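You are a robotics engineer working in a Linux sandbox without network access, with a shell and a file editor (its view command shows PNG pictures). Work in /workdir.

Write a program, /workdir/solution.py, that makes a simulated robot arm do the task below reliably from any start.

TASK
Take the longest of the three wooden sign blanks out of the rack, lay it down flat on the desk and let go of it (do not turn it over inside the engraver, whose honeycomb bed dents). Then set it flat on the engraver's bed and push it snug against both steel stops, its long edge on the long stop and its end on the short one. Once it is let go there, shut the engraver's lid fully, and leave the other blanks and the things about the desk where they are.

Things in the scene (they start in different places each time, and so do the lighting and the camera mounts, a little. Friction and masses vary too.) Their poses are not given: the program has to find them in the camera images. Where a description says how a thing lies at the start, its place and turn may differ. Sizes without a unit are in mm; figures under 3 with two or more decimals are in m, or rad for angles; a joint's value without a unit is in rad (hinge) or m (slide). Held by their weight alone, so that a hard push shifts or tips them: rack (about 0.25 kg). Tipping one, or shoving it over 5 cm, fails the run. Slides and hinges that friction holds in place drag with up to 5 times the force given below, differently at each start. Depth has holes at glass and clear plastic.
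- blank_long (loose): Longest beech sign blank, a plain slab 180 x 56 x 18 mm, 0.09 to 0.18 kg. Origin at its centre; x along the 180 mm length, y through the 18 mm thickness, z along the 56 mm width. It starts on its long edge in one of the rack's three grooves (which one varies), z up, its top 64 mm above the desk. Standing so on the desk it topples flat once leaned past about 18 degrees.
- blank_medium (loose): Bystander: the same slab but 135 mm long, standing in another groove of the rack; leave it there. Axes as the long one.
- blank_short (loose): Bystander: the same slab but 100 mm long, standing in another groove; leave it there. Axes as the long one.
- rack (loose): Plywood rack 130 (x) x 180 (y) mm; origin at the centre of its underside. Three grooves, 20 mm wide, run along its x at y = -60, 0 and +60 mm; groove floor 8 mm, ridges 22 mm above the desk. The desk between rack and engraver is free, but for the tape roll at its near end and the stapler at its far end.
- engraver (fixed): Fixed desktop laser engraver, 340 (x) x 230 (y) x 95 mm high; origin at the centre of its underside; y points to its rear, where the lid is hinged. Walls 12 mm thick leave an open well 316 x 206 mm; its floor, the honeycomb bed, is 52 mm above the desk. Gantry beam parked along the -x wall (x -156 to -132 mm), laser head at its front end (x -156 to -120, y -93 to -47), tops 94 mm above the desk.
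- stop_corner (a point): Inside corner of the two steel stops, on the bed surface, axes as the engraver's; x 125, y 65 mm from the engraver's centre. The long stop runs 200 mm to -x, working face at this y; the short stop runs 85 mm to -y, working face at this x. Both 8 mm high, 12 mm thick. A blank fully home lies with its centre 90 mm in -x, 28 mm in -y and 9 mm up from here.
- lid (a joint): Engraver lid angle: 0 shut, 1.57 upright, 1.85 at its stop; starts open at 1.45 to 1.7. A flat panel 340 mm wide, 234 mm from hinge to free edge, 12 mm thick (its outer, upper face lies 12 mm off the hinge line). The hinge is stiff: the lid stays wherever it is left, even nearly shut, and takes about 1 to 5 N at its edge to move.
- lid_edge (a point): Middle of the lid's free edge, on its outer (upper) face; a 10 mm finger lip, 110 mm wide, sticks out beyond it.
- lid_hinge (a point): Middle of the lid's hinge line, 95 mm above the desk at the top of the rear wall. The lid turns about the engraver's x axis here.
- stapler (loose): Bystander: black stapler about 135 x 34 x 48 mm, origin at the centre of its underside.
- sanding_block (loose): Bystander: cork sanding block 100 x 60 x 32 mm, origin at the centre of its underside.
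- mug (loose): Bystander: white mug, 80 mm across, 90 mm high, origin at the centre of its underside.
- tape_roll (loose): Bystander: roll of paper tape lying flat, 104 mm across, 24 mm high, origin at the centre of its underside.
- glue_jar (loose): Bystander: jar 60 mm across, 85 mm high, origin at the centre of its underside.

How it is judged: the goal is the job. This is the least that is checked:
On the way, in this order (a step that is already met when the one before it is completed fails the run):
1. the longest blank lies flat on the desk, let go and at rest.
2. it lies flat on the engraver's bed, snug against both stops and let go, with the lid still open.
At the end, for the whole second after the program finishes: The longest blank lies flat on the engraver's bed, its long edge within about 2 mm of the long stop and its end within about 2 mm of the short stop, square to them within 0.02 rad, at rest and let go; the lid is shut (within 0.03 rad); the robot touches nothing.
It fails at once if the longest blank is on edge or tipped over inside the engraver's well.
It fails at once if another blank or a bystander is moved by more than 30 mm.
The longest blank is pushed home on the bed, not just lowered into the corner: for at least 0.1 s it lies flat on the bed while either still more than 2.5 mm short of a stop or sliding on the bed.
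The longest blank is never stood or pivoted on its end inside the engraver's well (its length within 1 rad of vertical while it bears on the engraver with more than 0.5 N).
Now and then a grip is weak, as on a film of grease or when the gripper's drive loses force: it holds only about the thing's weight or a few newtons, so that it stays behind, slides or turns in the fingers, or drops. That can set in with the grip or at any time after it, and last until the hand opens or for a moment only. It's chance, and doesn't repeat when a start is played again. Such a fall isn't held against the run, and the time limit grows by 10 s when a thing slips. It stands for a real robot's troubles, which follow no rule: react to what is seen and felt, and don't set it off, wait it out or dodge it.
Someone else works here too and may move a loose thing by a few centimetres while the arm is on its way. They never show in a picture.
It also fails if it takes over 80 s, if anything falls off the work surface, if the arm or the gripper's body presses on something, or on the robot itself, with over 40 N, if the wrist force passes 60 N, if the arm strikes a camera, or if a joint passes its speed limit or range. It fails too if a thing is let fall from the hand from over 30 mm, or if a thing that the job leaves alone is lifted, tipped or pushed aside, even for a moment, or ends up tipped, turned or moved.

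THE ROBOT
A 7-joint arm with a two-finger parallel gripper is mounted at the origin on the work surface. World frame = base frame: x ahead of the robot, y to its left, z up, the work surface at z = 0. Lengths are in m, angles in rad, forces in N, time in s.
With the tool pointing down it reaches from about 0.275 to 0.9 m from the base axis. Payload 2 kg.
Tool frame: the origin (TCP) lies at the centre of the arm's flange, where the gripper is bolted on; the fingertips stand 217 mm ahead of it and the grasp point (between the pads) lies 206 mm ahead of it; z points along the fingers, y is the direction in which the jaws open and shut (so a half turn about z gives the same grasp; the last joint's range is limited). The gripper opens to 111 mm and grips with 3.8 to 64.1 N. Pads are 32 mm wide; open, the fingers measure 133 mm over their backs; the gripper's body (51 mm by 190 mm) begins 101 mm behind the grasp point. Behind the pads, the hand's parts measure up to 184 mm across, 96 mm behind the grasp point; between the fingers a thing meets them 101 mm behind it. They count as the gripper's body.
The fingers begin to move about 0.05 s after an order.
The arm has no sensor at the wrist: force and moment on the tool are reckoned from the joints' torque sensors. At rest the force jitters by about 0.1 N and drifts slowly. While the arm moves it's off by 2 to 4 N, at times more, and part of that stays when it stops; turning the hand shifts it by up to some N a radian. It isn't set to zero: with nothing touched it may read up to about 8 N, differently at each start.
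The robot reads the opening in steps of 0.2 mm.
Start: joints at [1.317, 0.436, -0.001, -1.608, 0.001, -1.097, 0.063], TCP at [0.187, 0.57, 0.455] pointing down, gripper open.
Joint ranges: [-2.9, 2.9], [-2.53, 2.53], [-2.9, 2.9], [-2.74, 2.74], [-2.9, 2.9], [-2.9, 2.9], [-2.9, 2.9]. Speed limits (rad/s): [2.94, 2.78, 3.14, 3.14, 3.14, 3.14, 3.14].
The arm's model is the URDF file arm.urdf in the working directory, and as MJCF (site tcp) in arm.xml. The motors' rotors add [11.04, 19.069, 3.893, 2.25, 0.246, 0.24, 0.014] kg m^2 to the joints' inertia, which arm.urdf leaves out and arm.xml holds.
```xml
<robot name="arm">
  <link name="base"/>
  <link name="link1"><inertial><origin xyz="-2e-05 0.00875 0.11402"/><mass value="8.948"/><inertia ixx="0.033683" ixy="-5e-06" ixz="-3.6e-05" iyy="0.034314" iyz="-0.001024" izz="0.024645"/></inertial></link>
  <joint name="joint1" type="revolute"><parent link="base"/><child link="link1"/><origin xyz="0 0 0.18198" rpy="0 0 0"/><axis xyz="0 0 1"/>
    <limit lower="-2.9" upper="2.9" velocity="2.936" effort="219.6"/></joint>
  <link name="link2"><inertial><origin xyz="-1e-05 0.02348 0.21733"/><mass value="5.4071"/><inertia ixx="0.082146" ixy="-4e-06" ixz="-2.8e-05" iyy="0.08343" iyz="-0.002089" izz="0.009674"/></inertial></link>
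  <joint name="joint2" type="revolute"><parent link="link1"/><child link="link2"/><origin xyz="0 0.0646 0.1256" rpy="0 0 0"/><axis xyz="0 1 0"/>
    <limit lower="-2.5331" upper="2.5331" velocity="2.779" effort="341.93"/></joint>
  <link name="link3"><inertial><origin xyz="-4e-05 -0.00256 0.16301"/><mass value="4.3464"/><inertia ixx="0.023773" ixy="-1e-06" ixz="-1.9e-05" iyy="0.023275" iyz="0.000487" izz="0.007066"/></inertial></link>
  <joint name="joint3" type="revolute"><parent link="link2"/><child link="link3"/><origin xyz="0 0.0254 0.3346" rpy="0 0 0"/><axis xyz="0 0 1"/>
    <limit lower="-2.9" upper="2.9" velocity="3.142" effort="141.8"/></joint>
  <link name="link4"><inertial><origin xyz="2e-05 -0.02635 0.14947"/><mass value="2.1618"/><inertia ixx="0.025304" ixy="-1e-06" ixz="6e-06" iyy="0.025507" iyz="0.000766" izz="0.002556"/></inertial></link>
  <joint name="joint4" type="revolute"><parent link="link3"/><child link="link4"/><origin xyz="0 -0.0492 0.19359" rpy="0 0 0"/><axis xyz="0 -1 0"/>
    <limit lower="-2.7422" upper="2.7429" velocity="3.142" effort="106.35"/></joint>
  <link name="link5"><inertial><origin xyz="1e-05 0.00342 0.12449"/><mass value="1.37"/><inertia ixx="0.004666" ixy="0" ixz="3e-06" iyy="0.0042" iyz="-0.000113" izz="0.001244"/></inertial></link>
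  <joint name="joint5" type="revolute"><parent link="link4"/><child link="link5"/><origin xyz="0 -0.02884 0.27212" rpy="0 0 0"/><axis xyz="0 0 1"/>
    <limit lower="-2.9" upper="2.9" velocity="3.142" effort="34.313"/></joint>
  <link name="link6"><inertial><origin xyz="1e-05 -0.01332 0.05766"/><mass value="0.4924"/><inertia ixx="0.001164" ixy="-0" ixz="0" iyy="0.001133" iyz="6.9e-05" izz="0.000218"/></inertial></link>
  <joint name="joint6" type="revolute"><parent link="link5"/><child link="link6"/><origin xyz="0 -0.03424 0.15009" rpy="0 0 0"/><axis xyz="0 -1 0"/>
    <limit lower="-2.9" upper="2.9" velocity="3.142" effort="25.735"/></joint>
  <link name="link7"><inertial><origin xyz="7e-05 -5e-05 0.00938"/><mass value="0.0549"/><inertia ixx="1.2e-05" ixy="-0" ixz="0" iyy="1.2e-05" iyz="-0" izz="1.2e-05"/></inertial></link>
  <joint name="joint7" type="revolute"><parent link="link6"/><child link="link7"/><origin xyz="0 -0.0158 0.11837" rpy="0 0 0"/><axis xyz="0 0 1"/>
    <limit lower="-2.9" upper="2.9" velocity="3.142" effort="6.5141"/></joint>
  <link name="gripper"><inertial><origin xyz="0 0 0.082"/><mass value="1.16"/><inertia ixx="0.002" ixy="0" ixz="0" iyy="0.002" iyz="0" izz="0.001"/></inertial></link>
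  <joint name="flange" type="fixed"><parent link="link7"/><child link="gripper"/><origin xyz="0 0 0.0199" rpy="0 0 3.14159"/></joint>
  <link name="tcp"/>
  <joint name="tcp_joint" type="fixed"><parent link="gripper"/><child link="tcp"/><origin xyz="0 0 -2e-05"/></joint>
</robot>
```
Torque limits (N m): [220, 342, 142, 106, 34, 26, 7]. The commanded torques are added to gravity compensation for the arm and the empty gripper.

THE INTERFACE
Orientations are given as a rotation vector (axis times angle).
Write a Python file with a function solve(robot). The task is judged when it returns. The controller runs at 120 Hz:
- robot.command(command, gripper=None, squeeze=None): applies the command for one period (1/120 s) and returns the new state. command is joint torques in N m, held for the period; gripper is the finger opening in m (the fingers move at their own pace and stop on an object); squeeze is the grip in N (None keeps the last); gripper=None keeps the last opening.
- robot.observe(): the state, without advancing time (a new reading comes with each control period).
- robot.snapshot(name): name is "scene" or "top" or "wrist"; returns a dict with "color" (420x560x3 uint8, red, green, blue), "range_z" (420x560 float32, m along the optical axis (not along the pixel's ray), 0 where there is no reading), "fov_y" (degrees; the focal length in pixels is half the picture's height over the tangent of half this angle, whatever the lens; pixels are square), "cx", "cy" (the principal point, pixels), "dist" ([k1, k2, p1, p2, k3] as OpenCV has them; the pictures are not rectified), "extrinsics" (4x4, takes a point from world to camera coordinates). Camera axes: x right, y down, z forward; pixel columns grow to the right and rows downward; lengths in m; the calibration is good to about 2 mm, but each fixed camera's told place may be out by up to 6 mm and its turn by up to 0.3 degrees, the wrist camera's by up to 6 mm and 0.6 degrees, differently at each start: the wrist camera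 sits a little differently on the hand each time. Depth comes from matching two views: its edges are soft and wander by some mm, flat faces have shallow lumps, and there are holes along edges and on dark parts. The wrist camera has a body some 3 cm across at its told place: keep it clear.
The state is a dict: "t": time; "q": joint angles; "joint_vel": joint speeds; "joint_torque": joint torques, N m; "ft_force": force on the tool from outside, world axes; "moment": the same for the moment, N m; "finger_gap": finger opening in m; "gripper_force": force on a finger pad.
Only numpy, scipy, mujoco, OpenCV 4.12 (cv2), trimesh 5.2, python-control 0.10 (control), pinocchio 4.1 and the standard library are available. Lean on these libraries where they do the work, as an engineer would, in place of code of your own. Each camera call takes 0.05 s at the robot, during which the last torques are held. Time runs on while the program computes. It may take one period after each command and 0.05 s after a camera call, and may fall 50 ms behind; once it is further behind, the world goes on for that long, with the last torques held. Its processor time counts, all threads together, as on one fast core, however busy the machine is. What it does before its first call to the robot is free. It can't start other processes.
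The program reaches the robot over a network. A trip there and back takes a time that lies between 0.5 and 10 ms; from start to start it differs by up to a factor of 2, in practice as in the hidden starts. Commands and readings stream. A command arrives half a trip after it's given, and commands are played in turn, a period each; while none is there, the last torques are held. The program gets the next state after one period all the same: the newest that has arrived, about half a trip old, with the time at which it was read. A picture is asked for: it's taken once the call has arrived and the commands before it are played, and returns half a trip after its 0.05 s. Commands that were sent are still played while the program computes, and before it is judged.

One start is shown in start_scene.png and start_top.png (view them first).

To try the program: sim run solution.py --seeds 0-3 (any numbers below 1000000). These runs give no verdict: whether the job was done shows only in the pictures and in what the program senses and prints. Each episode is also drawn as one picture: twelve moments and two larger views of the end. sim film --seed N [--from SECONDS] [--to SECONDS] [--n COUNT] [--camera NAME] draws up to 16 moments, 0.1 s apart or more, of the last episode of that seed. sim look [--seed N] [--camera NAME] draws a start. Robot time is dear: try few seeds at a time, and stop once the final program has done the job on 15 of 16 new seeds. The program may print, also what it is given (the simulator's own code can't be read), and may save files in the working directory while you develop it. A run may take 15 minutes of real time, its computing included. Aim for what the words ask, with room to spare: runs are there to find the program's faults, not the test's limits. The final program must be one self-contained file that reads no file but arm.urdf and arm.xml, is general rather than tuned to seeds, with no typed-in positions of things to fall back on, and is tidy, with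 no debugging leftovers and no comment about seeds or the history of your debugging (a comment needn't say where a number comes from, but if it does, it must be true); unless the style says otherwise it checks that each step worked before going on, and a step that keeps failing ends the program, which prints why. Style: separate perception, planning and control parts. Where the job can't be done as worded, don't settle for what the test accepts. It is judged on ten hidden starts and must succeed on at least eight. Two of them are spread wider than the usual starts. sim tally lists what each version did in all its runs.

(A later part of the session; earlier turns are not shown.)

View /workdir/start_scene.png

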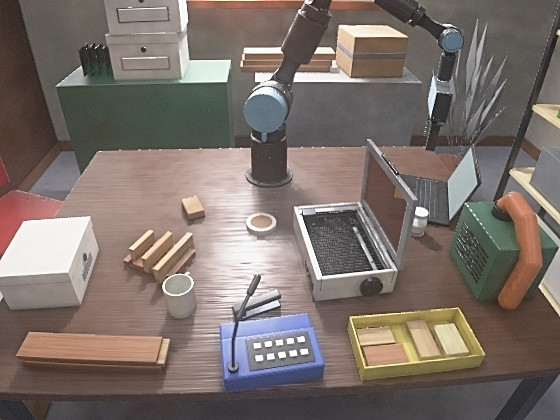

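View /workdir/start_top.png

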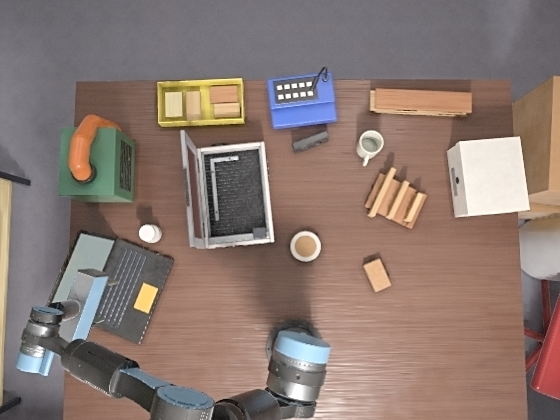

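```bash
cd /workdir; cat > solution.py <<'E'
"""Rack -> desk -> engraver: turn the longest sign blank flat, push it home, shut the lid.

The file has four parts: perception, planning, control and the job that ties them together.
Units are m, rad, N and s. A hand pose is the 6-vector (x, y, z, tilt_x, tilt_y, yaw) of the
point midway between the fingertips; with no tilt the fingers point straight down.
"""
from dataclasses import dataclass, replace

import cv2
import mujoco
import numpy as np
from scipy.spatial.transform import Rotation

cv2.setNumThreads(1)

# The blank.
LENGTH, WIDTH, THICKNESS = 0.180, 0.056, 0.018

# The engraver, in its own frame.
HALF_CASE = np.array([0.170, 0.115])
WALL, RIM_Z, BED_Z = 0.012, 0.095, 0.052
STOP_CORNER = np.array([0.125, 0.065])
LONG_STOP, SHORT_STOP, STOP_THICKNESS, STOP_HEIGHT = 0.200, 0.085, 0.012, 0.008
HOME = STOP_CORNER - [LENGTH / 2, WIDTH / 2]
HINGE_Y, LID_LENGTH, LID_THICKNESS = 0.115, 0.234, 0.012

# The hand, in the tool frame.
TIP = 0.217
FULL_OPENING = 0.111
HALF_PAD, FINGER_THICKNESS, HALF_BODY = 0.016, 0.011, 0.0255

UP = np.array([0.0, 0.0, 1.0])


class StepFailed(Exception):
    """A step kept failing, or cannot be done safely."""


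def unit(vector):
    return vector / np.linalg.norm(vector)


def heading(yaw):
    return np.array([np.cos(yaw), np.sin(yaw), 0.0])


def about_z(yaw):
    return Rotation.from_rotvec(yaw * UP).as_matrix()


def half_turn_near(yaw, reference):
    """The angle equal to yaw modulo pi that lies nearest to reference."""
    return reference + (yaw - reference + np.pi / 2) % np.pi - np.pi / 2


def hand_pose(position, yaw):
    return np.array([*position, 0.0, 0.0, yaw])


def hand_axes(pose):
    c, s = np.cos(pose[5]), np.sin(pose[5])
    tilt = Rotation.from_rotvec([pose[3], pose[4], 0.0]).as_matrix()
    return tilt @ np.array([[c, s, 0.0], [s, -c, 0.0], [0.0, 0.0, -1.0]])


def pose_from_axes(position, axes):
    normal = np.cross(-UP, axes[:, 2])
    sine = np.linalg.norm(normal)
    tilt = normal * np.arctan2(sine, -axes[2, 2]) / max(sine, 1e-12)
    x_axis = Rotation.from_rotvec(-tilt).apply(axes[:, 0])
    return np.array([*position, tilt[0], tilt[1], np.arctan2(x_axis[1], x_axis[0])])


def shifted(pose, offset):
    return pose + np.r_[offset, 0.0, 0.0, 0.0]


def at_height(pose, z):
    return shifted(pose, (z - pose[2]) * UP)


@dataclass
class Frame:
    """A level frame whose origin lies on the desk."""
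    origin: np.ndarray
    yaw: float

    def to_world(self, points):
        return np.asarray(points) @ about_z(self.yaw).T + self.origin

    def to_local(self, points):
        return (np.asarray(points) - self.origin) @ about_z(self.yaw)


@dataclass
class Blank:
    """The longest blank, described by its uppermost face."""
    top: np.ndarray     # centre of that face
    axes: np.ndarray    # columns: along the length, across the face, out of the face
    on_edge: bool

    @property
    def across(self):
        return THICKNESS if self.on_edge else WIDTH

    @property
    def depth(self):
        return WIDTH if self.on_edge else THICKNESS

    @property
    def yaw(self):
        return np.arctan2(self.axes[1, 0], self.axes[0, 0])

    @property
    def bottom(self):
        """Height of the lowest corner."""
        half = np.array([LENGTH, self.across, self.depth]) / 2
        return self.top[2] - half[2] * self.axes[2, 2] - np.abs(self.axes[2]) @ half

    def lies_flat_at(self, z):
        return not self.on_edge and self.axes[2, 2] > 0.998 and abs(self.bottom - z) < 0.005

    def in_hand(self, pose):
        axes = hand_axes(pose)
        return replace(self, top=(self.top - pose[:3]) @ axes, axes=axes.T @ self.axes)

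    def in_world(self, pose):
        axes = hand_axes(pose)
        return replace(self, top=pose[:3] + axes @ self.top, axes=axes @ self.axes)


# ======================================================================================
# Perception
# ======================================================================================

class View:
    """One picture as an organised point cloud in the world frame."""

    _ray_tables = {}

    def __init__(self, shot, camera_to_world, hand=None):
        self.color = shot["color"]
        self.hand = hand
        self.rotation, self.eye = camera_to_world[:3, :3], camera_to_world[:3, 3].copy()
        rows, cols = shot["range_z"].shape
        focal = rows / 2 / np.tan(np.radians(shot["fov_y"]) / 2)
        self.matrix = np.array([[focal, 0, shot["cx"]], [0, focal, shot["cy"]], [0, 0, 1]])
        self.dist = np.asarray(shot["dist"], float)
        self.rays = cv2.transform(self._camera_rays(rows, cols), self.rotation)
        depth = cv2.medianBlur(shot["range_z"], 3)
        self.valid = depth > 0
        self.points = self.rays * depth[..., None] + self.eye.astype(np.float32)

    def _camera_rays(self, rows, cols):
        key = self.matrix.tobytes() + self.dist.tobytes()
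        if key not in self._ray_tables:
            pixels = np.dstack(np.meshgrid(np.arange(cols), np.arange(rows))).astype(np.float32)
            flat = cv2.undistortPoints(pixels.reshape(-1, 1, 2), self.matrix, self.dist)
            ones = np.ones((rows, cols), np.float32)
            self._ray_tables[key] = np.dstack([flat.reshape(rows, cols, 2), ones])
        return self._ray_tables[key]

    def desk_points(self, band):
        points = self.points[::4, ::4][self.valid[::4, ::4]].astype(float)
        return points[np.abs(points[:, 2]) < band]

    def level_height(self):
        """Remove the small height error that the depth's scale leaves on the desk."""
        desk = self.desk_points(0.004)
        if len(desk) > 300:
            error = np.median(desk[:, 2])
            self.points[..., 2] -= error
            self.eye[2] -= error

    def scene_points(self):
        """Points that belong neither to the hand, nor to what it holds, nor to their blur."""
        ahead = (self.points - self.hand[:3].astype(np.float32)) @ hand_axes(self.hand)[:, 2]
        near = (self.valid & (ahead < 0.02)).astype(np.uint8)
        keep = self.valid & (cv2.dilate(near, np.ones((17, 17), np.uint8)) == 0)
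        return self.points[::2, ::2][keep[::2, ::2]]

    def on_plane(self, mask, point, normal):
        """Where the rays of the masked pixels meet a plane."""
        rays = self.rays[mask].astype(float)
        return self.eye + rays * ((point - self.eye) @ normal / (rays @ normal))[:, None]

    def rectify(self, image, frame, xs, ys, z):
        """Resample an image on the grid xs (rows) by ys (columns) of a level plane."""
        grid = np.stack(np.broadcast_arrays(xs[:, None], ys[None, :], z), axis=-1)
        local = (frame.to_world(grid) - self.eye) @ self.rotation
        flat = local[..., :2] / local[..., 2:]
        flat *= 1 + self.dist[0] * np.sum(flat ** 2, axis=-1, keepdims=True)
        pixels = (flat * self.matrix[0, 0] + self.matrix[:2, 2]).astype(np.float32)
        return cv2.remap(image, pixels, None, cv2.INTER_LINEAR)

    def warmth(self):
        """Red minus blue: large on wood, near zero on steel, paint and the bed."""
        return self.color[..., 0].astype(np.float32) - self.color[..., 2]


def fit_desk(points, band):
    """Robust coefficients (a, b, c) of the desk plane z = a x + b y + c."""
    design = np.c_[points[:, :2], np.ones(len(points))]
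    plane = np.array([0.0, 0.0, np.median(points[:, 2])])
    for width in (2 * band, band, band):
        near = np.abs(points[:, 2] - design @ plane) < width
        plane = np.linalg.lstsq(design[near], points[near, 2], rcond=None)[0]
    return plane


def rigid(rotation, translation):
    matrix = np.eye(4)
    matrix[:3, :3], matrix[:3, 3] = rotation, translation
    return matrix


def calibrate_wrist(shot, hand, opening):
    """The wrist camera's true mount, from the desk, the pads and the side of the gripper's body.

    Returns the transform from the camera to the frame at the fingertips.
    """
    axes = hand_axes(hand)
    told = np.linalg.inv(shot["extrinsics"])
    view = View(shot, told)
    desk = view.desk_points(0.02)
    a, b, c = fit_desk(desk, 0.004)
    desk = desk[np.abs(desk[:, 2] - desk[:, :2] @ [a, b] - c) < 0.003]
    local = (view.points[view.valid] - hand[:3]) @ axes
    x, y, z = local.T
    body = local[(z > 0.07 - TIP) & (z < 0.09 - TIP) & (np.abs(x - HALF_BODY) < 0.01)]
    patches = [((desk - hand[:3]) @ axes, axes[2], -hand[2]), (body, np.eye(3)[0], HALF_BODY)]
    for side in (-opening / 2, opening / 2):
        pad = (z > -0.045) & (z < -0.015) & (np.abs(x + 0.002) < 0.006) & (np.abs(y - side) < 0.012)
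        patches.append((local[pad], np.eye(3)[1], side))

    rows, gaps = [], []
    for points, normal, offset in patches:
        if len(points) < 20:
            raise StepFailed("the wrist camera does not show the desk and both pads")
        gap = offset - points @ normal
        inlier = np.abs(gap - np.median(gap)) < (0.02 if points is patches[0][0] else 0.002)
        points, weight = points[inlier], inlier.sum() ** -0.5
        rows.append(weight * np.c_[np.cross(points, normal), np.tile(normal, (len(points), 1))])
        gaps.append(weight * gap[inlier])
    twist = np.linalg.lstsq(np.vstack(rows), np.concatenate(gaps), rcond=None)[0]
    correction = rigid(Rotation.from_rotvec(twist[:3]).as_matrix(), twist[3:])
    return correction @ np.linalg.inv(rigid(axes, hand[:3])) @ told


class HeightMap:
    """Height of whatever stands on the desk within reach; NaN where nothing was seen."""

    CELL = 0.005
    CORNER = np.array([0.1, -0.8])
    SHAPE = (170, 320)

    def __init__(self, overhead):
        """Start from the overhead camera, whose depth is too lumpy to show low things."""
        points = overhead.points[overhead.valid].astype(float)
        desk = overhead.desk_points(0.035)
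        plane = fit_desk(desk[self.covers(desk)], 0.006)
        points[:, 2] -= points[:, :2] @ plane[:2] + plane[2]
        self.z = np.full(self.SHAPE, np.nan, np.float32)
        self.update(points)
        self.z[self.z < 0.014] = 0.0
        axes = [self.CORNER[i] + self.CELL * np.arange(self.SHAPE[i]) for i in (0, 1)]
        self.centres = np.dstack([*np.meshgrid(*axes, indexing="ij"), np.zeros(self.SHAPE)])

    def covers(self, points):
        cells = (points[..., :2] - self.CORNER) / self.CELL
        return np.all((cells > 0) & (cells < np.array(self.SHAPE) - 1), axis=-1)

    def index(self, points):
        cells = np.rint((points[..., :2] - self.CORNER) / self.CELL).astype(int)
        return cells[..., 0].clip(0, self.SHAPE[0] - 1), cells[..., 1].clip(0, self.SHAPE[1] - 1)

    def update(self, points):
        points = points[self.covers(points) & (points[:, 2] > -0.03)]
        fresh = np.full(self.SHAPE, -np.inf, np.float32)
        np.maximum.at(fresh, self.index(points), points[:, 2].astype(np.float32))
        self.z = np.where(np.isfinite(fresh), fresh, self.z)

    def remove(self, blank):
        local = np.abs(Frame(blank.top * [1, 1, 0], blank.yaw).to_local(self.centres))
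        under = (local[..., 0] < LENGTH / 2 + 0.015) & (local[..., 1] < blank.across / 2 + 0.015)
        self.z[under] = np.fmin(self.z[under], blank.bottom)

    def highest(self, points):
        return np.nan_to_num(self.z[self.index(points)]).max()

    def room(self, height):
        """Distance from each cell to the nearest one that is above a height, or unseen."""
        free = cv2.medianBlur((self.z < height).astype(np.uint8), 3)
        return cv2.distanceTransform(free, cv2.DIST_L2, 5) * self.CELL


def match_shape(raster, cell, reach, shape, yaws):
    """Find a shape in a raster by trying it at each yaw.

    shape(x, y) gives the expected values and a mask of where they matter. Returns the
    normalised correlation, the position from the raster's first cell, and the yaw.
    """
    half = np.round(np.asarray(reach) / cell).astype(int)
    u, v = np.mgrid[-half[0]:half[0] + 1, -half[1]:half[1] + 1] * cell
    best = (-np.inf, None, None)
    for yaw in yaws:
        c, s = np.cos(yaw), np.sin(yaw)
        values, mask = shape(c * u + s * v, c * v - s * u)
        mask = mask.astype(np.float32)
        template = ((values - values[mask > 0].mean()) * mask).astype(np.float32)
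        cross = cv2.matchTemplate(raster, template, cv2.TM_CCORR)
        total = cv2.matchTemplate(raster, mask, cv2.TM_CCORR)
        spread = cv2.matchTemplate(raster ** 2, mask, cv2.TM_CCORR) - total ** 2 / mask.sum()
        energy = np.sum(template ** 2)
        score = cross / np.sqrt(np.maximum(spread, 0.25 * energy) * energy)
        peak = np.unravel_index(score.argmax(), score.shape)
        if score[peak] > best[0]:
            best = (score[peak], (np.array(peak) + half) * cell, yaw)
    return best


def box_distance(x, y, low, high):
    """Signed distance (square-cornered) to an axis-aligned rectangle."""
    return np.maximum(np.maximum(low[0] - x, x - high[0]), np.maximum(low[1] - y, y - high[1]))


def engraver_shape(x, y):
    outside = box_distance(x, y, -HALF_CASE, HALF_CASE)
    z = np.where(outside > 0, 0.0, np.where(outside > -WALL - 0.005, RIM_Z, BED_Z))
    return z, (outside < 0.03) & (y < HALF_CASE[1] - 0.04)


def rack_shape(x, y):
    outside = box_distance(x, y, (-0.065, -0.09), (0.065, 0.09))
    blanks = (np.abs((y + 0.03) % 0.06 - 0.03) < 0.011) & (np.abs(x) < 0.065) & (np.abs(y) < 0.08)
    return np.where(blanks, 0.06, np.where(outside > 0, 0.0, 0.025)), outside < 0.025


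def stops_shape(x, y):
    """The two stops, about the middle of the rectangle that they span."""
    span = np.array([LONG_STOP, SHORT_STOP]) / 2
    outer = span + STOP_THICKNESS
    outside = np.minimum(box_distance(x, y, (-span[0], span[1]), outer),
                         box_distance(x, y, (span[0], -span[1]), outer))
    return np.clip(0.5 - outside / 0.002, 0, 1), outside < 0.007


def find_roughly(heights, name, shape, reach, yaws):
    """Place a piece of furniture in the overhead height map to about a centimetre."""
    seen = np.nan_to_num(heights.z, nan=0.0).clip(0, RIM_Z)
    filled = np.where(np.isnan(heights.z), cv2.medianBlur(seen, 5), seen)
    raster = cv2.resize(filled, None, fx=0.5, fy=0.5, interpolation=cv2.INTER_AREA)
    score, position, yaw = match_shape(raster, 2 * heights.CELL, (reach, reach), shape, yaws)
    if score < 0.6:
        raise StepFailed(f"the overhead camera does not show the {name}")
    return Frame(np.r_[heights.CORNER + heights.CELL / 2 + position, 0.0], yaw)


def find_engraver(heights):
    yaws = np.arange(-np.pi / 2, np.pi / 2, 0.08)
    return find_roughly(heights, "engraver", engraver_shape, 0.20, yaws)


def find_rack(heights):
    return find_roughly(heights, "rack", rack_shape, 0.13, np.arange(-np.pi / 2, np.pi / 2, 0.12))


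def refine_engraver(view, engraver, shift, turn):
    """Correct the engraver's frame by the stops, which are bright and stand proud of the bed."""
    middle = np.r_[STOP_CORNER - [LONG_STOP / 2, SHORT_STOP / 2], 0.0]
    grey = cv2.cvtColor(view.color, cv2.COLOR_RGB2GRAY).astype(np.float32)
    height = view.points[..., 2]
    low = view.valid & (height < BED_Z + STOP_HEIGHT + 0.004)
    proud = np.clip((height - BED_Z + 0.002) / STOP_HEIGHT, 0, 1)
    evidence = (low * (np.clip(grey / 160, 0, 1) + proud) / 2).astype(np.float32)

    reach = np.array([LONG_STOP, SHORT_STOP]) / 2 + 0.028
    for cell, slack, yaws in ((0.002, shift, np.arange(-turn, turn + 1e-6, 0.02)),
                              (0.001, 0.004, np.linspace(-0.016, 0.016, 9))):
        xs, ys = (np.arange(-r - slack, r + slack, cell) for r in reach)
        centre = Frame(engraver.to_world(middle), engraver.yaw)
        raster = view.rectify(evidence, centre, xs, ys, BED_Z + STOP_HEIGHT)
        score, position, yaw = match_shape(raster, cell, reach, stops_shape, yaws)
        found = centre.to_world([xs[0] + position[0], ys[0] + position[1], 0.0])
        engraver = Frame(found - about_z(centre.yaw + yaw) @ middle, centre.yaw + yaw)
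    return engraver if score > 0.5 else None


def measure_lid(view, engraver):
    """The lid's angle, from the frame along its free edge; None if that is not seen."""
    x, y, z = (engraver.to_local(view.scene_points()) - [0.0, HINGE_Y, RIM_Z]).T
    radius, angle = np.hypot(y, z), np.arctan2(z, -y)
    edge = ((np.abs(x) < HALF_CASE[0] - 0.01) & (np.abs(radius - LID_LENGTH + 0.012) < 0.008)
            & (angle > 0.0) & (angle < 2.0))
    if edge.sum() < 30:
        return None
    angle = np.median(angle[edge])
    eye = engraver.to_local(view.eye) - [0.0, HINGE_Y, RIM_Z]
    sees_outer_face = eye[1] * np.sin(angle) + eye[2] * np.cos(angle) > 0
    return angle - sees_outer_face * LID_THICKNESS / (LID_LENGTH - 0.012)


def fit_plane(points):
    centre = points.mean(axis=0)
    normal = np.linalg.eigh(np.cov(points.T))[1][:, 0]
    return centre, normal * np.sign(normal[2])


def wooden_faces(view):
    """Yield (pixel mask, point, normal) of each flat, upward wooden face above the desk."""
    weight = view.valid.astype(np.float32)
    smooth = cv2.GaussianBlur(view.points * weight[..., None], (0, 0), 1.5)
    smooth /= np.maximum(cv2.GaussianBlur(weight, (0, 0), 1.5), 1e-6)[..., None]
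    normals = np.cross(cv2.Sobel(smooth, -1, 0, 1, ksize=5), cv2.Sobel(smooth, -1, 1, 0, ksize=5))
    normals /= np.sqrt(np.einsum("ijk,ijk->ij", normals, normals))[..., None] + 1e-12
    mean = cv2.blur(normals, (5, 5))
    even = np.einsum("ijk,ijk->ij", mean, mean) > 0.97
    wood = view.valid & (view.warmth() > 0.07 * view.color[..., 0]) & (view.points[..., 2] > 0.009)
    cores = (wood & even & (normals[..., 2] > 0.65)).astype(np.uint8)
    cores = cv2.morphologyEx(cores, cv2.MORPH_OPEN, np.ones((3, 3), np.uint8))
    count, labels, stats, _ = cv2.connectedComponentsWithStats(cores, connectivity=4)
    for label in range(1, count):
        if stats[label, cv2.CC_STAT_AREA] < 250:
            continue
        core = labels == label
        point, normal = fit_plane(view.points[core].astype(float))
        close = np.abs(view.points @ normal.astype(np.float32) - point @ normal) < 0.0035
        face = cv2.morphologyEx((wood & close).astype(np.uint8), cv2.MORPH_OPEN, np.ones((3, 3)))
        parts = cv2.connectedComponents(face, connectivity=4)[1]
        part = np.bincount(parts[core]).argmax()
        if part:
            yield parts == part, point, normal


def fit_strip(points, normal, forward):
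    """Fit a long rectangle to coplanar points: (middle of its forward end, axes, length, width)."""
    first = unit(np.cross(normal, np.cross(forward, normal)))
    basis = np.array([first, np.cross(normal, first)])
    _, size, degrees = cv2.minAreaRect((points @ basis.T * 1000).astype(np.float32))
    angle = half_turn_near(np.radians(degrees) + (size[0] < size[1]) * np.pi / 2, 0.0)
    along = np.array([np.cos(angle), np.sin(angle)]) @ basis
    side = np.cross(normal, along)
    centre = points.mean(axis=0)
    u, v = (points - centre) @ along, (points - centre) @ side

    slices = ((u - u.min()) / 0.005).astype(int)
    low, high = np.full(slices.max() + 1, 1.0), np.full(slices.max() + 1, -1.0)
    np.minimum.at(low, slices, v)
    np.maximum.at(high, slices, v)
    width = np.percentile(high - low, 65)
    whole = np.flatnonzero(np.abs(high - low - width) < 0.003)
    if len(whole) < 8:
        return None
    slope, offset = np.polyfit(u.min() + 0.005 * (whole + 0.5), (low + high)[whole] / 2, 1)
    centre, along = centre + offset * side, unit(along + slope * side)
    start, end = np.percentile((points - centre) @ along, [0.2, 99.8])
    axes = np.column_stack([along, np.cross(normal, along), normal])
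    return centre + end * along, axes, end - start, width


def snap_level(axes, across):
    """Treat a face as level where its slope is within what the depth's lumps can cause."""
    along, side = axes[:, 0].copy(), axes[:, 1].copy()
    if abs(along[2]) < 0.025:
        along[2] = 0.0
    if abs(side[2]) < 0.0025 / across:
        side = np.cross(UP, along)
    along = unit(along)
    normal = unit(np.cross(along, side))
    return np.column_stack([along, np.cross(normal, along), normal])


def find_blank(view, expected=None, tolerance=0.0):
    """The longest blank, or None.

    It is known by its length. Close up, where the hand hides one end, it is instead known by
    its other end lying within a tolerance of where it is expected.
    """
    forward = hand_axes(view.hand)[:, 0] if expected is None else expected.axes[:, 0]
    found = []
    for mask, point, normal in wooden_faces(view):
        strip = fit_strip(view.on_plane(mask, point, normal), normal, forward)
        if strip is None:
            continue
        end, axes, length, width = strip
        on_edge = width < (THICKNESS + WIDTH) / 2
        across = THICKNESS if on_edge else WIDTH
        if abs(width - across) > 0.008 or not 0.08 < length < LENGTH + 0.012:
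            continue
        whole = length > LENGTH - 0.015
        top = end - axes[:, 0] * (length if whole else LENGTH - 0.003) / 2
        blank = Blank(top, snap_level(axes, across), on_edge)
        if expected is None:
            if whole:
                found.append(blank)
        elif on_edge == expected.on_edge and np.linalg.norm(top - expected.top) < tolerance:
            found.append(blank)
    return max(found, key=lambda blank: blank.axes[2, 2], default=None)


def measure_gaps(view, engraver):
    """(gap to the short stop, gap to the long stop, skew) of a blank lying near its home."""
    cell = 0.0005
    xs = np.arange(HOME[0] - LENGTH / 2 + 0.01, STOP_CORNER[0] + 0.01, cell)
    ys = np.arange(HOME[1] - WIDTH / 2 + 0.01, STOP_CORNER[1] + 0.01, cell)
    warmth = view.rectify(view.warmth(), engraver, xs, ys, BED_Z + THICKNESS)
    wood = warmth > np.median(warmth) / 2
    rows, columns = xs < STOP_CORNER[0] - 0.015, ys < STOP_CORNER[1] - 0.015
    end = xs[0] + cell * (np.median(wood[:, columns].sum(axis=0)) - 0.5)
    skew, edge = np.polyfit(xs[rows] - HOME[0], ys[0] + cell * (wood[rows].sum(axis=1) - 0.5), 1)
    return STOP_CORNER[0] - end, STOP_CORNER[1] - edge, skew


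# ======================================================================================
# Planning
# ======================================================================================

TRAVEL_Z = 0.39                         # fingertip height that clears the open lid
SURVEY_Z = 0.34
LEAN = 0.5                              # well past the angle at which the blank topples
LAY_OPENING = 0.06
SET_DOWN = np.array([0.015, -0.028])    # on the bed, where the hand's body clears the lid
PUSH_Z = BED_Z + 0.003                  # below the top of the stops, so a push cannot tip it
PUSH_OPENING = 0.085


def radial_yaw(yaw, position):
    """Of the two hand yaws that give the same grasp, the one nearer the wrist's mid-range."""
    return half_turn_near(yaw, np.arctan2(position[1], position[0]))


def plan_look(point, yaw, z):
    """Hand pose from which a point is seen in the part of the picture that the fingers leave."""
    yaw = radial_yaw(yaw, point)
    return at_height(hand_pose(point - 0.3 * (z - 0.14) * heading(yaw), yaw), z)


def plan_bed_look(engraver):
    return hand_pose(engraver.to_world([*SET_DOWN, 0.20]), engraver.yaw)


def facing_out(blank):
    """The same blank with its length axis pointing away from the robot."""
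    flip = abs(radial_yaw(blank.yaw, blank.top) - blank.yaw) % (2 * np.pi) > 1.0
    return replace(blank, axes=blank.axes * [-1, -1, 1]) if flip else blank


def plan_grasp(blank, heights):
    """Hand pose and opening for a pinch across the upper face, as near its middle as fits."""
    along, side, normal = blank.axes.T
    depth = 0.021 if blank.on_edge else 0.015
    options = []
    for offset in (0.0, 0.02, -0.02, 0.04, -0.04):
        for slack in (0.026, 0.012):
            tips = blank.top + offset * along - depth * normal
            opening = blank.across + slack
            fingers = np.array([tips + a * along + sign * (opening / 2 + b) * side
                                for a in np.linspace(-HALF_PAD, HALF_PAD, 7)
                                for b in (0.006, FINGER_THICKNESS) for sign in (-1, 1)])
            blocked = heights.highest(fingers) > blank.top[2] + 0.003
            options.append((blocked, len(options), tips, opening))
    _, _, tips, opening = min(options)
    return pose_from_axes(tips, blank.axes * [1, -1, -1]), opening


def pose_to_hold(held, target):
    """Hand pose that brings a blank, given in the hand's frame, to a target in the world."""
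    axes = target.axes @ held.axes.T
    return pose_from_axes(target.top - axes @ held.top, axes)


def carry_height(heights, start, goal):
    """Height for the blank's underside on a straight way between two points."""
    ring = np.array([r * heading(a) for r in np.arange(0.0, 0.106, 0.007)
                     for a in np.linspace(0, 2 * np.pi, 48)])
    way = np.linspace(start, goal, 12)[:, None, :] + ring
    return min(heights.highest(way), RIM_Z) + 0.022     # only the lid is higher; it is passed by


def plan_site(heights, engraver, rack, near=None):
    """The roomiest place between rack and engraver to lay the blank down.

    The frame's x axis is the edge that the blank pivots on; it is laid towards +y.
    """
    front = engraver.to_world([0.0, -HALF_CASE[1], 0.0])
    middle = (front + rack.origin + 0.09 * unit(front - rack.origin)) / 2
    near = middle if near is None else near
    steps = np.arange(-0.12, 0.121, 0.01)
    spots = middle + np.array([(x, y, 0.0) for x in steps for y in steps])
    outline = [(x, y, 0.0) for x in np.linspace(-0.09, 0.09, 9) for y in (-0.018, 0.02, 0.058)]
    fingers = [(x, y, 0.0) for x in (-HALF_PAD, HALF_PAD) for y in (-0.025, 0.09)]
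    body = [(x, y, 0.0) for x in (-HALF_BODY, HALF_BODY) for y in np.linspace(0.1, 0.19, 4)]
    needs = ((np.array(outline + fingers), heights.room(0.010)),
             (np.array(body), heights.room(0.055)))
    best = (-np.inf, 0.0, None)
    for yaw in engraver.yaw + np.arange(0, 2 * np.pi, np.pi / 12):
        room = np.min([free[heights.index(spots[:, None] + shape @ about_z(yaw).T)].min(axis=1)
                       for shape, free in needs], axis=0)
        merit = (np.minimum(room, 0.05) - 0.05 * np.linalg.norm((spots - near)[:, :2], axis=1)
                 - 0.008 * abs(half_turn_near(yaw - engraver.yaw, 0.0)))
        pick = merit.argmax()
        if merit[pick] > best[0]:
            best = (merit[pick], room[pick], Frame(spots[pick], yaw))
    if best[1] < 0.008:
        raise StepFailed("there is no room on the desk to lay the blank down")
    return best[2]


def blank_at_site(site, on_edge):
    """The blank touching the desk at the site: leaning if it is held on edge, else flat."""
    axes = about_z(radial_yaw(site.yaw, site.origin))
    if not on_edge:
        return Blank(site.to_world([0.0, WIDTH / 2, THICKNESS]), axes, False)
    lean = Rotation.from_rotvec(-LEAN * heading(site.yaw))
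    top = site.origin + lean.apply(WIDTH * UP - THICKNESS / 2 * heading(site.yaw + np.pi / 2))
    return Blank(top, lean.as_matrix() @ axes, True)


def plan_lowering(site, pose):
    """Hand poses that let the leaning blank down along the lower pad and then slip out."""
    axes = hand_axes(pose)
    downhill = -np.sign(axes[2, 1]) * axes[:, 1]
    x = site.to_local(pose[:3])[0]
    z = 0.003 + FINGER_THICKNESS * abs(axes[2, 1]) + HALF_PAD * abs(axes[2, 0])
    return [np.r_[site.to_world([x, y, z]) - LAY_OPENING / 2 * downhill, pose[3:]]
            for y in (WIDTH - 0.008, WIDTH + 0.012)]


def blank_on_bed(engraver):
    return Blank(engraver.to_world([*SET_DOWN, BED_Z + THICKNESS]), about_z(engraver.yaw), False)


def pushing_pose(engraver, x, y, z=PUSH_Z):
    """Hand pose with the gripper's body parallel to the lid and the camera away from it."""
    return hand_pose(engraver.to_world([x, y, z]), engraver.yaw - np.pi / 2)


def place_on_bed(blank, engraver):
    """(x, y, skew) of the blank in the engraver's frame."""
    x, y, _ = engraver.to_local(blank.top)
    return x, y, half_turn_near(blank.yaw - engraver.yaw, 0.0)


def front_push_start(y, skew):
    return y - WIDTH / 2 - HALF_PAD - 0.07 * abs(skew) - 0.005


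def can_push_home(blank, engraver):
    """Whether it lies on the bed inside the stops, with room for the fingers behind it."""
    x, y, skew = place_on_bed(blank, engraver)
    return (blank.lies_flat_at(BED_Z) and abs(skew) < 0.3
            and -0.012 < x < HOME[0] + 0.003 and y < HOME[1] + 0.003
            and front_push_start(y, skew) - HALF_PAD > WALL - HALF_CASE[1] + 0.002)


def in_well(blank, engraver):
    return np.all(np.abs(engraver.to_local(blank.top)[:2]) < HALF_CASE)


def lid_pose(engraver, angle):
    """Hand pose with the front edge of the fingertips on the lid's outer face."""
    radius = LID_LENGTH - 0.018
    y = HINGE_Y - radius * np.cos(angle) + LID_THICKNESS * np.sin(angle)
    z = RIM_Z + radius * np.sin(angle) + LID_THICKNESS * np.cos(angle)
    return pushing_pose(engraver, 0.0, y + HALF_PAD, z)


def smooth_step(phase):
    phase = np.clip(phase, 0.0, 1.0)
    return phase ** 3 * (10 - 15 * phase + 6 * phase ** 2)


def blended_path(poses, pace, overlap):
    """(pose as a function of time, duration) of minimum-jerk legs that overlap at the corners."""
    legs = np.diff(poses, axis=0)
    distance, turn = np.linalg.norm(legs[:, :3], axis=1), np.linalg.norm(legs[:, 3:], axis=1)
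    spans = np.max([1.875 * distance / 0.7, np.sqrt(5.77 * distance / 2.5), 1.875 * turn / 2.0,
                    np.sqrt(5.77 * turn / 8.0), np.full(len(legs), 0.1)], axis=0) / pace
    starts = np.r_[0.0, np.cumsum(spans[:-1] - overlap * np.minimum(spans[:-1], spans[1:]))]
    return (lambda t: poses[0] + smooth_step((t - starts) / spans) @ legs), starts[-1] + spans[-1]


def steady_path(start, goal, speed):
    """(pose as a function of time, duration) of a straight move at a steady, low speed."""
    ramp = 0.1
    duration = max(np.linalg.norm((goal - start)[:3]) / speed, ramp)

    def covered(t):
        rising = np.clip(t, 0.0, ramp)
        return rising ** 2 / (2 * ramp) + max(t - ramp, 0.0)

    def pose(t):
        return start + (goal - start) * (covered(t) - covered(t - duration)) / duration

    return pose, duration + ramp


# ======================================================================================
# Control
# ======================================================================================

class Arm:
    """Computed-torque tracking of hand poses, guarded moves and the gripper."""

    PERIOD = 1 / 120
    BANDWIDTH, DAMPING, INTEGRAL_RATE = 20.0, 0.85, 4.0
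    COULOMB = np.array([2.2, 4.2, 0.0, 1.1, 0.3, 0.27, 0.05])
    VISCOUS = np.array([3.0, 6.0, 0.0, 0.7, 0.15, 0.15, 0.15])
    MOVING = [0, 1, 3, 4, 5, 6]     # the third joint keeps its angle, which fixes the elbow

    def __init__(self, robot):
        self.model = mujoco.MjModel.from_xml_path("arm.xml")
        self.model.opt.gravity[:] = 0.0
        self.data = mujoco.MjData(self.model)
        self.robot = robot
        self.state = robot.observe()
        self.q = np.array(self.state["q"])
        self.speed = np.zeros(7)
        self.integral = np.zeros(7)
        self.force = np.array(self.state["ft_force"])
        self.pose = self.measured_pose()
        self.opening, self.squeeze = FULL_OPENING, 10.0
        self.held_width, self.lost_at = None, None

    def _kinematics(self, q):
        self.data.qpos[:] = q
        mujoco.mj_kinematics(self.model, self.data)
        axes = self.data.site_xmat[0].reshape(3, 3).copy()
        return self.data.site_xpos[0] + TIP * axes[:, 2], axes

    def _solve_joints(self, pose):
        q, goal_axes, jacobian = self.q.copy(), hand_axes(pose), np.zeros((6, 7))
        for _ in range(2):
            tip, axes = self._kinematics(q)
            mujoco.mj_comPos(self.model, self.data)
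            mujoco.mj_jac(self.model, self.data, jacobian[:3], jacobian[3:], tip,
                          self.model.site_bodyid[0])
            error = np.r_[pose[:3] - tip, Rotation.from_matrix(goal_axes @ axes.T).as_rotvec()]
            q[self.MOVING] += np.linalg.solve(jacobian[:, self.MOVING], error)
        if np.any(np.abs(q) > self.model.jnt_range[:, 1] - 0.03) or np.any(
                np.abs(q - self.q) > 2.7 * self.PERIOD):
            raise StepFailed("the move would take a joint past its range or speed")
        return q

    def _times_inertia(self, vector):
        product = np.zeros(7)
        mujoco.mj_mulM(self.model, self.data, product, vector)
        return product

    def _send(self, torque):
        self.state = self.robot.command(torque, gripper=self.opening, squeeze=self.squeeze)
        self.force += 0.4 * (self.state["ft_force"] - self.force)
        if self.held_width and self.lost_at is None and self.gap < self.held_width - 0.005:
            self.lost_at = self.pose.copy()

    def _track(self, pose):
        q = self._solve_joints(pose)
        speed = (q - self.q) / self.PERIOD
        acceleration = np.clip((speed - self.speed) / self.PERIOD, -15.0, 15.0)
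        error = self.q - self.speed * self.PERIOD - self.state["q"]
        speed_error = self.speed - self.state["joint_vel"]
        self.data.qpos[:], self.data.qvel[:] = q, speed
        mujoco.mj_forward(self.model, self.data)
        spring = self._times_inertia(self.BANDWIDTH ** 2 * error)
        self.integral += self.INTEGRAL_RATE * self.PERIOD * spring
        torque = (self._times_inertia(acceleration + 2 * self.DAMPING * self.BANDWIDTH * speed_error)
                  + spring + self.integral + self.data.qfrc_bias
                  + self.COULOMB * np.tanh(speed / 0.01) + self.VISCOUS * speed)
        self.q, self.speed, self.pose = q, speed, pose
        self._send(torque)

    @property
    def gap(self):
        return self.state["finger_gap"]

    def measured_pose(self):
        return pose_from_axes(*self._kinematics(self.state["q"]))

    def follow(self, path, duration, stop=None):
        """Track a path; returns True if stop() cut it short."""
        for step in range(1, int(np.ceil(duration / self.PERIOD)) + 1):
            self._track(path(min(step * self.PERIOD, duration)))
            if stop is not None and stop():
                return True
        return False

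    def wait(self, duration, until=None):
        pose = self.pose
        return self.follow(lambda t: pose, duration, until)

    def move(self, *poses, pace=1.0, overlap=0.4):
        self.follow(*blended_path(np.array([self.pose, *poses]), pace, overlap))

    def probe(self, goal, speed, limit):
        """Move straight until the force against the motion has grown by a limit.

        Returns the hand's pose at that contact, with the force taken off again, or None.
        """
        direction = unit((goal - self.pose)[:3])
        free_force, free_integral = self.force.copy(), self.integral.copy()
        if not self.follow(*steady_path(self.pose, goal, speed),
                           stop=lambda: (free_force - self.force) @ direction > limit):
            return None
        contact = np.r_[self.measured_pose()[:3], self.pose[3:]]
        self.integral = free_integral
        self.move(shifted(contact, -0.0005 * direction))
        return contact

    def set_fingers(self, opening, wait=False):
        self.opening, self.squeeze, self.held_width = opening, 10.0, None
        if wait:
            self.wait(0.8, until=lambda: abs(self.gap - opening) < 0.0015)

    def grip(self, width):
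        """Close gently, then firmly; True if something of that width is held firmly."""
        self.set_fingers(0.0)
        self.wait(0.6, until=lambda: self.gap < width + 0.001)
        self.wait(0.08)
        self.squeeze = 40.0
        self.wait(0.25)
        self.held_width, self.lost_at = width, None
        return abs(self.gap - width) < 0.003 and self.grips_firmly()

    def grips_firmly(self):
        return self.lost_at is None and self.state["gripper_force"] > 0.4 * self.squeeze

    def snapshot(self, camera):
        """Come to rest on a steady torque, which is held while the picture is worked on."""
        self.wait(0.12)
        self.wait(0.3, until=lambda: np.abs(self.state["joint_vel"]).max() < 0.015)
        self._send(self.integral)
        shot = self.robot.snapshot(camera)
        self.state = self.robot.observe()
        return shot


# ======================================================================================
# The job
# ======================================================================================

class Job:
    """Looks where the blank is, does the step that this calls for, and looks again."""

    ROUNDS = 12
    TOUCH, PUSH = 7.0, 9.0

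    def __init__(self, robot):
        self.arm = Arm(robot)
        self.heights = self.engraver = self.rack = self.mount = self.lid = None

    def report(self, text):
        print(f"[{self.arm.state['t']:5.1f} s] {text}")

    def run(self):
        self.survey()
        blank = self.search(self.rack.origin, self.rack.yaw, SURVEY_Z)
        laid_flat = False
        for _ in range(self.ROUNDS):
            laid_flat = laid_flat or blank.lies_flat_at(0.0)
            if laid_flat and can_push_home(blank, self.engraver):
                if self.push_home(blank):
                    self.shut_lid()
                    return
                blank = self.search_bed()
            elif blank.on_edge and in_well(blank, self.engraver):
                raise StepFailed("the blank has come to stand on edge inside the engraver")
            else:
                blank = self.transfer(blank, to_bed=laid_flat and not blank.on_edge)
        raise StepFailed(f"the blank is not home after {self.ROUNDS} rounds")

    # Looking --------------------------------------------------------------------------

    def look(self):
        shot = self.arm.snapshot("wrist")
        hand = self.arm.measured_pose()
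        if self.mount is None:
            self.mount = calibrate_wrist(shot, hand, self.arm.gap)
        view = View(shot, rigid(hand_axes(hand), hand[:3]) @ self.mount, hand)
        view.level_height()
        self.heights.update(view.scene_points())
        return view

    def survey(self):
        """Find rack and engraver from overhead, then the stops and the lid from the wrist."""
        shot = self.arm.snapshot("top")
        self.heights = HeightMap(View(shot, np.linalg.inv(shot["extrinsics"])))
        rough, self.rack = find_engraver(self.heights), find_rack(self.heights)
        self.arm.move(at_height(self.arm.pose, TRAVEL_Z))
        for x in (0.0, 0.04, -0.04):
            self.arm.move(hand_pose(rough.to_world([x, -0.02, TRAVEL_Z]), rough.yaw))
            view = self.look()
            self.engraver = refine_engraver(view, rough, 0.03, 0.12)
            self.lid = self.engraver and measure_lid(view, self.engraver)
            if self.lid is not None:
                break
        else:
            raise StepFailed("the engraver's stops or lid cannot be made out")
        if self.lid < 1.36:
            raise StepFailed(f"the lid stands at {self.lid:.2f} rad: no room for the hand")
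        self.report(f"engraver found, lid at {self.lid:.2f} rad")

    def clear_of_lid(self, pose):
        """The pose, moved towards the engraver's front if the hand would be too near the lid."""
        excess = max(self.engraver.to_local(pose[:3])[1] - SET_DOWN[1], 0.0)
        return shifted(pose, -excess * heading(self.engraver.yaw + np.pi / 2))

    def search(self, point, yaw, z):
        """Look for the blank about a point, from higher up and from around it if need be."""
        self.arm.set_fingers(FULL_OPENING)
        around = [0.1 * heading(yaw + k * np.pi / 2) for k in (2, 0, 1, 3)]
        for offset, height in [(0.0, z), *((o, SURVEY_Z + 0.02) for o in [0.0, *around])]:
            pose = self.clear_of_lid(plan_look(point + offset, yaw, height))
            self.arm.move(at_height(self.arm.pose, max(self.arm.pose[2], 0.14)), pose)
            blank = find_blank(self.look())
            if blank is not None:
                return facing_out(blank)
        raise StepFailed("the longest blank cannot be found")

    def search_bed(self):
        self.arm.move(at_height(self.arm.pose, max(self.arm.pose[2], 0.12)),
                      plan_bed_look(self.engraver))
        self.arm.set_fingers(FULL_OPENING, wait=True)
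        view = self.look()
        blank = find_blank(view)
        if blank is None:
            return self.search(self.engraver.origin, self.engraver.yaw, SURVEY_Z)
        return facing_out(blank)

    def see_in_hand(self, held):
        """The blank's present place in the hand's frame, or None if it is no longer there."""
        if self.arm.lost_at is not None:
            return None
        view = self.look()
        seen = find_blank(view, held.in_world(view.hand), 0.05)
        if self.arm.lost_at is not None:
            return None
        if seen is None:
            return held
        seen = seen.in_hand(view.hand)
        along = unit(seen.axes[:, 0] * [1, 0, 1])       # the pads fix the rest of its pose
        side = np.array([0.0, -1.0, 0.0])
        return Blank(seen.top * [1, 0, 1], np.column_stack([along, side, np.cross(along, side)]),
                     held.on_edge)

    # Moving the blank -----------------------------------------------------------------

    def transfer(self, blank, to_bed):
        """Take the blank to the bed or to the desk; returns it as it is seen afterwards."""
        held = self.pick(blank)
        if held is None:
            self.arm.set_fingers(self.arm.gap + 0.02, wait=True)
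            self.arm.move(at_height(self.arm.pose, max(self.arm.pose[2], blank.top[2] + 0.03)))
            return self.search(blank.top, blank.yaw, blank.top[2] + 0.2)
        site = None if to_bed else plan_site(self.heights, self.engraver, self.rack)
        target = blank_on_bed(self.engraver) if to_bed else blank_at_site(site, held.on_edge)
        held = self.carry(held, target)
        if held is not None and to_bed:
            self.set_down(held, target)
            self.arm.set_fingers(WIDTH + 0.018, wait=True)
        elif held is not None:
            site = plan_site(self.heights, self.engraver, self.rack, near=site.origin)
            target = self.lay_down(held, site)
        if self.arm.lost_at is not None:
            self.report("the blank slipped out of the fingers")
            return self.search(self.arm.lost_at[:3], self.arm.lost_at[5], 0.26)
        self.report("blank let go on the " + ("bed" if to_bed else "desk"))
        return self.search_bed() if to_bed else self.search(target.top, target.yaw, 0.17)

    def pick(self, blank):
        """Grasp and lift the blank; returns it in the hand's frame, or None on failure."""
        grasp, opening = plan_grasp(blank, self.heights)
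        normal = blank.axes[:, 2]
        hover = shifted(grasp, ((blank.top - grasp[:3]) @ normal + 0.016) * normal)
        if in_well(blank, self.engraver) and self.engraver.to_local(grasp[:3])[1] > 0.0:
            raise StepFailed("the blank lies too near the lid to be picked up again")
        self.arm.set_fingers(opening)
        self.arm.move(at_height(hover, min(max(hover[2] + 0.04, 0.11), self.arm.pose[2])), hover,
                      overlap=0.7)
        seen = find_blank(self.look(), blank, 0.012)
        if seen is None:
            self.report("the blank is no longer where it was seen")
            return None
        blank = facing_out(seen)
        grasp, opening = plan_grasp(blank, self.heights)
        self.arm.set_fingers(opening, wait=True)
        self.arm.move(shifted(grasp, ((self.arm.pose - grasp)[:3] @ normal) * normal))
        contact = self.arm.probe(grasp, 0.06, self.TOUCH)
        if contact is not None and (blank.top - contact[:3]) @ normal < 0.008:
            self.report("the fingers met something on the way down")
            return None
        if not self.arm.grip(blank.across):
            self.report("the grip is not firm")
            return None

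        held = blank.in_hand(self.arm.pose)
        clear = carry_height(self.heights, blank.top, blank.top)
        self.arm.move(shifted(self.arm.pose, max(clear - blank.bottom, 0.03) * UP), pace=0.6)
        lifted = self.see_in_hand(held)
        if lifted is None:
            self.report("the blank stayed behind")
            return None
        self.heights.remove(blank)
        self.report(f"blank lifted, {1000 * np.linalg.norm(lifted.top - held.top):.0f} mm of slip")
        return lifted

    def carry(self, held, target):
        """Bring the blank, level, above a target; returns it in the hand's frame, or None."""
        now = held.in_world(self.arm.pose)
        clear = carry_height(self.heights, now.top, target.top)
        level = replace(target, top=np.r_[target.top[:2], clear + held.depth],
                        axes=about_z(target.yaw))
        rise = shifted(self.arm.pose, max(clear - now.bottom, 0.0) * UP)
        self.arm.move(rise, pose_to_hold(held, level), pace=0.65, overlap=0.25)
        return self.see_in_hand(held)

    def set_down(self, held, target):
        """Lower the blank onto a target until it is felt to touch."""
        goal = pose_to_hold(held, target)
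        above = pose_to_hold(held, target)
        self.arm.move(at_height(above, self.arm.pose[2]), shifted(goal, 0.012 * UP), pace=0.7,
                      overlap=0.6)
        if self.arm.lost_at is None:
            self.arm.probe(shifted(goal, -0.002 * UP), 0.025, self.TOUCH)

    def lay_down(self, held, site):
        """Leave the blank flat at the site; returns where it should now lie."""
        self.set_down(held, blank_at_site(site, held.on_edge))
        if self.arm.lost_at is None and held.on_edge:
            self.arm.set_fingers(LAY_OPENING, wait=True)
            self.arm.move(*plan_lowering(site, self.arm.pose), pace=0.45)
            self.arm.move(shifted(self.arm.pose, 0.03 * UP))
        elif self.arm.lost_at is None:
            self.arm.set_fingers(WIDTH + 0.018, wait=True)
        return blank_at_site(site, False)

    # Finishing ------------------------------------------------------------------------

    def push(self, start, home, opening):
        """Hop to a start pose and push; True if the blank stalls where a stop should be."""
        direction = unit((home - start)[:3])
        over = BED_Z + THICKNESS + 0.012
        if self.arm.pose[2] < over:
            self.arm.move(at_height(self.arm.pose, over))
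            self.arm.set_fingers(opening)
            self.arm.move(at_height(start, over))
        else:
            self.arm.set_fingers(opening)
            self.arm.move(at_height(start, RIM_Z + 0.02), at_height(start, over))
        self.arm.set_fingers(opening, wait=True)
        if self.arm.probe(start, 0.06, self.TOUCH) is not None:
            return False
        contact = None
        if (home - start)[:3] @ direction > 0.015:
            contact = self.arm.probe(shifted(home, -0.007 * direction), 0.06, self.PUSH)
        if contact is None:
            contact = self.arm.probe(shifted(home, 0.008 * direction), 0.015, self.PUSH)
        self.arm.move(shifted(self.arm.pose, -0.004 * direction))
        self.report(f"DBG push {None if contact is None else 1000 * (contact - home)[:3] @ direction}")
        return contact is not None and abs((contact - home)[:3] @ direction) < 0.005

    def push_home(self, blank):
        """Push the blank to the long stop, then along it; True if it is felt and seen home."""
        engraver = self.engraver
        x, y, skew = place_on_bed(blank, engraver)
        end = x - LENGTH / 2 - FINGER_THICKNESS
        felt = self.push(pushing_pose(engraver, x, front_push_start(y, skew)),
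                         pushing_pose(engraver, x, HOME[1] - WIDTH / 2 - HALF_PAD), PUSH_OPENING)
        felt = felt and self.push(
            pushing_pose(engraver, end - 0.007, HOME[1] - 0.001),
            pushing_pose(engraver, HOME[0] - LENGTH / 2 - FINGER_THICKNESS, HOME[1] + 0.001), 0.0)
        self.arm.move(at_height(self.arm.pose, BED_Z + THICKNESS + 0.012))
        if not felt:
            self.report("the push did not end at the stop")
            self.arm.move(pushing_pose(engraver, *SET_DOWN, 0.12))
            return False
        self.arm.set_fingers(FULL_OPENING)
        self.arm.move(pushing_pose(engraver, HOME[0], 0.03, 0.22))
        view = self.look()
        blank = find_blank(view)
        end_gap, edge_gap, skew = measure_gaps(view, engraver)
        self.report(f"gaps to the stops {1000 * end_gap:.1f} and {1000 * edge_gap:.1f} mm, "
                    f"skew {skew:.3f} rad")
        if (blank is not None and blank.lies_flat_at(BED_Z)
                and max(end_gap, edge_gap) < 0.002 and abs(skew) < 0.012):
            return True
        self.arm.move(pushing_pose(engraver, *SET_DOWN, 0.2))
        return False

    def shut_lid(self):
        """Sweep the lid down with the closed fingertips, press it shut and check it."""
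        engraver, angle = self.engraver, self.lid
        for _ in range(3):
            first, last = angle + 0.12, 0.04
            behind = lid_pose(engraver, first)
            self.arm.set_fingers(0.0)
            clear = max(behind[2] + 0.065, self.arm.pose[2])
            self.arm.move(at_height(self.arm.pose, clear), at_height(behind, clear), behind,
                          overlap=0.25)
            free_force, span = self.arm.force.copy(), 0.8 + 1.6 * first
            jammed = self.arm.follow(
                lambda t: lid_pose(engraver, first + (last - first) * smooth_step(t / span)), span,
                stop=lambda: np.linalg.norm(self.arm.force - free_force) > 45.0)
            if not jammed:
                drag = (self.arm.force - free_force)[2]
                self.report(f"DBG drag {drag}")
                self.arm.probe(shifted(lid_pose(engraver, 0.0), -0.003 * UP), 0.015, 12.0)
                self.report(f"DBG lid z {self.arm.measured_pose()[2]}")
            here = engraver.to_local(self.arm.pose[:3])
            away = pushing_pose(engraver, 0.0, here[1] + 0.01, here[2] + 0.05)
            self.arm.move(away, at_height(away, max(away[2], 0.24)))
            angle = measure_lid(self.look(), engraver)
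            if angle is None:
                raise StepFailed("the lid cannot be made out after pushing it")
            self.report(f"lid at {angle:.3f} rad")
            if angle < 0.015:
                return
        raise StepFailed("the lid does not shut")


def solve(robot):
    job = Job(robot)
    try:
        job.run()
        job.report("done: the blank is home and the lid is shut")
    except StepFailed as reason:
        job.report(f"stopped: {reason}")
    job.arm.wait(0.3)
E
cat > dev/off1.py <<'E'
import sys,time;sys.path.insert(0,'/workdir')
from u import *
import solution as S
for f in sorted(glob.glob('data/p1_*')):
    D,L=pickle.load(open(f,'rb'));print(f)
    t=time.process_time();H=S.HeightMap(S.View(D[0],np.linalg.inv(D[0]['extrinsics'])));t1=time.process_time()
    e=S.find_engraver(H);r=S.find_rack(H);print(e,r,t1-t,time.process_time()-t1)
    mount=None
    for i,d in enumerate(D):
        if d['name']!='wrist' or i<3:continue
        T=fk(d['s']['q']);hand=S.pose_from_axes((T@[0,0,.217,1])[:3],T[:3,:3])
        t=time.process_time()
        if d['s']['finger_gap']>.1:
            m_=S.calibrate_wrist(d,hand,d['s']['finger_gap']);mount=m_ if mount is None else mount
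            print('   mount',m_[:3,3]*1000,S.Rotation.from_matrix(m_[:3,:3]).as_rotvec(),round(time.process_time()-t,3))
        t=time.process_time()
        v=S.View(d,S.rigid(T[:3,:3],hand[:3])@mount,hand);v.level_height();H.update(v.scene_points());t1=time.process_time()
        if i==3:
            e=S.refine_engraver(v,e,.03,.12);print(e,S.measure_lid(v,e),time.process_time()-t1)
        b=S.find_blank(v) if i<11 else S.find_blank(v,bb,.02)
        if b: bb=S.facing_out(b)
        print(i,b and (b.top*1000,round(S.half_turn_near(b.yaw,0),4),b.axes[2],b.on_edge),round(t1-t,3),round(time.process_time()-t1,3))
    t=time.process_time();print(S.plan_site(H,e,r),time.process_time()-t)
E
python dev/off1.py
```

```text
data/p1_1559.pkl
Frame(origin=array([0.5325, 0.2525, 0.    ]), yaw=np.float64(0.10920367320510493)) Frame(origin=array([ 0.5425, -0.2575,  0.    ]), yaw=np.float64(-0.13079632679489528)) 0.04736878999999994 0.028394299999999983
   mount [  70.4011   26.7369 -197.8571] [-0.1713 -0.168   1.5672] 0.085
Frame(origin=array([0.5339, 0.2423, 0.    ]), yaw=np.float64(0.12120367320510496)) -0.052078580721771024 0.32793333
3 None 0.044 0.353
   mount [  70.3754   26.7    -197.5037] [-0.1711 -0.1676  1.5674] 0.052
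4 None 0.028 0.06
   mount [  70.413    26.6209 -197.5767] [-0.1713 -0.1683  1.5681] 0.077
7 None 0.044 0.08
   mount [  70.3772   26.8293 -197.3085] [-0.1709 -0.168   1.5695] 0.064
8 (array([ 530.9852, -323.5302,   63.9897]), np.float64(-0.1563), array([ 0., -0.,  1.]), np.True_) 0.032 0.11
   mount [  70.3665   26.5828 -197.3059] [-0.1708 -0.1675  1.5673] 0.077
9 (array([ 529.9028, -324.6652,   63.873 ]), np.float64(-0.1585), array([ 0., -0.,  1.]), np.True_) 0.033 0.124
   mount [  70.4076   26.623  -197.3642] [-0.1711 -0.168   1.5682] 0.063
10 (array([ 528.4901, -323.0365,   64.026 ]), np.float64(-0.1545), array([0., 0., 1.]), np.True_) 0.033 0.161
11 (array([ 531.1435, -323.4114,   63.976 ]), np.float64(-0.1563), array([ 0., -0.,  1.]), np.True_) 0.045 0.128
12 (array([ 530.4688, -323.5762,   64.1024]), np.float64(-0.1461), array([ 0., -0.,  1.]), np.True_) 0.017 0.03
Frame(origin=array([0.5558, 0.0503, 0.    ]), yaw=np.float64(3.262796326794898)) 0.02000681999999987
data/p1_1560.pkl
Frame(origin=array([0.5325, 0.2025, 0.    ]), yaw=np.float64(-0.13079632679489528)) Frame(origin=array([ 0.4525, -0.4075,  0.    ]), yaw=np.float64(-0.7307963267948958)) 0.021352970000000138 0.025885020000000036
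   mount [  72.8479   21.9861 -200.9468] [-0.1687 -0.1741  1.5586] 0.029
Frame(origin=array([0.52  , 0.2106, 0.    ]), yaw=np.float64(-0.10679632679489526)) -0.05214777969663139 0.2819857899999998
3 None 0.028 0.331
   mount [  72.8494   21.9275 -200.2537] [-0.1686 -0.1742  1.559 ] 0.041
4 None 0.029 0.071
   mount [  72.8667   22.1374 -200.4945] [-0.1684 -0.1746  1.5582] 0.064
7 None 0.044 0.064
   mount [  72.8499   22.1638 -199.9495] [-0.1683 -0.1745  1.5583] 0.064
8 None 0.033 0.078
   mount [  72.869    22.12   -199.9643] [-0.1685 -0.1745  1.5588] 0.065
9 (array([ 446.8664, -408.6725,   64.335 ]), np.float64(-0.786), array([ 0., -0.,  1.]), np.True_) 0.032 0.125
   mount [  72.8619   21.9626 -199.9564] [-0.1688 -0.1745  1.5583] 0.064
10 (array([ 445.6038, -408.0535,   64.245 ]), np.float64(-0.7859), array([0., 0., 1.]), np.True_) 0.045 0.111
11 None 0.034 0.094
12 None 0.045 0.075
Frame(origin=array([ 0.555 , -0.1209,  0.    ]), yaw=np.float64(3.034796326794898)) 0.019532520000000275
```

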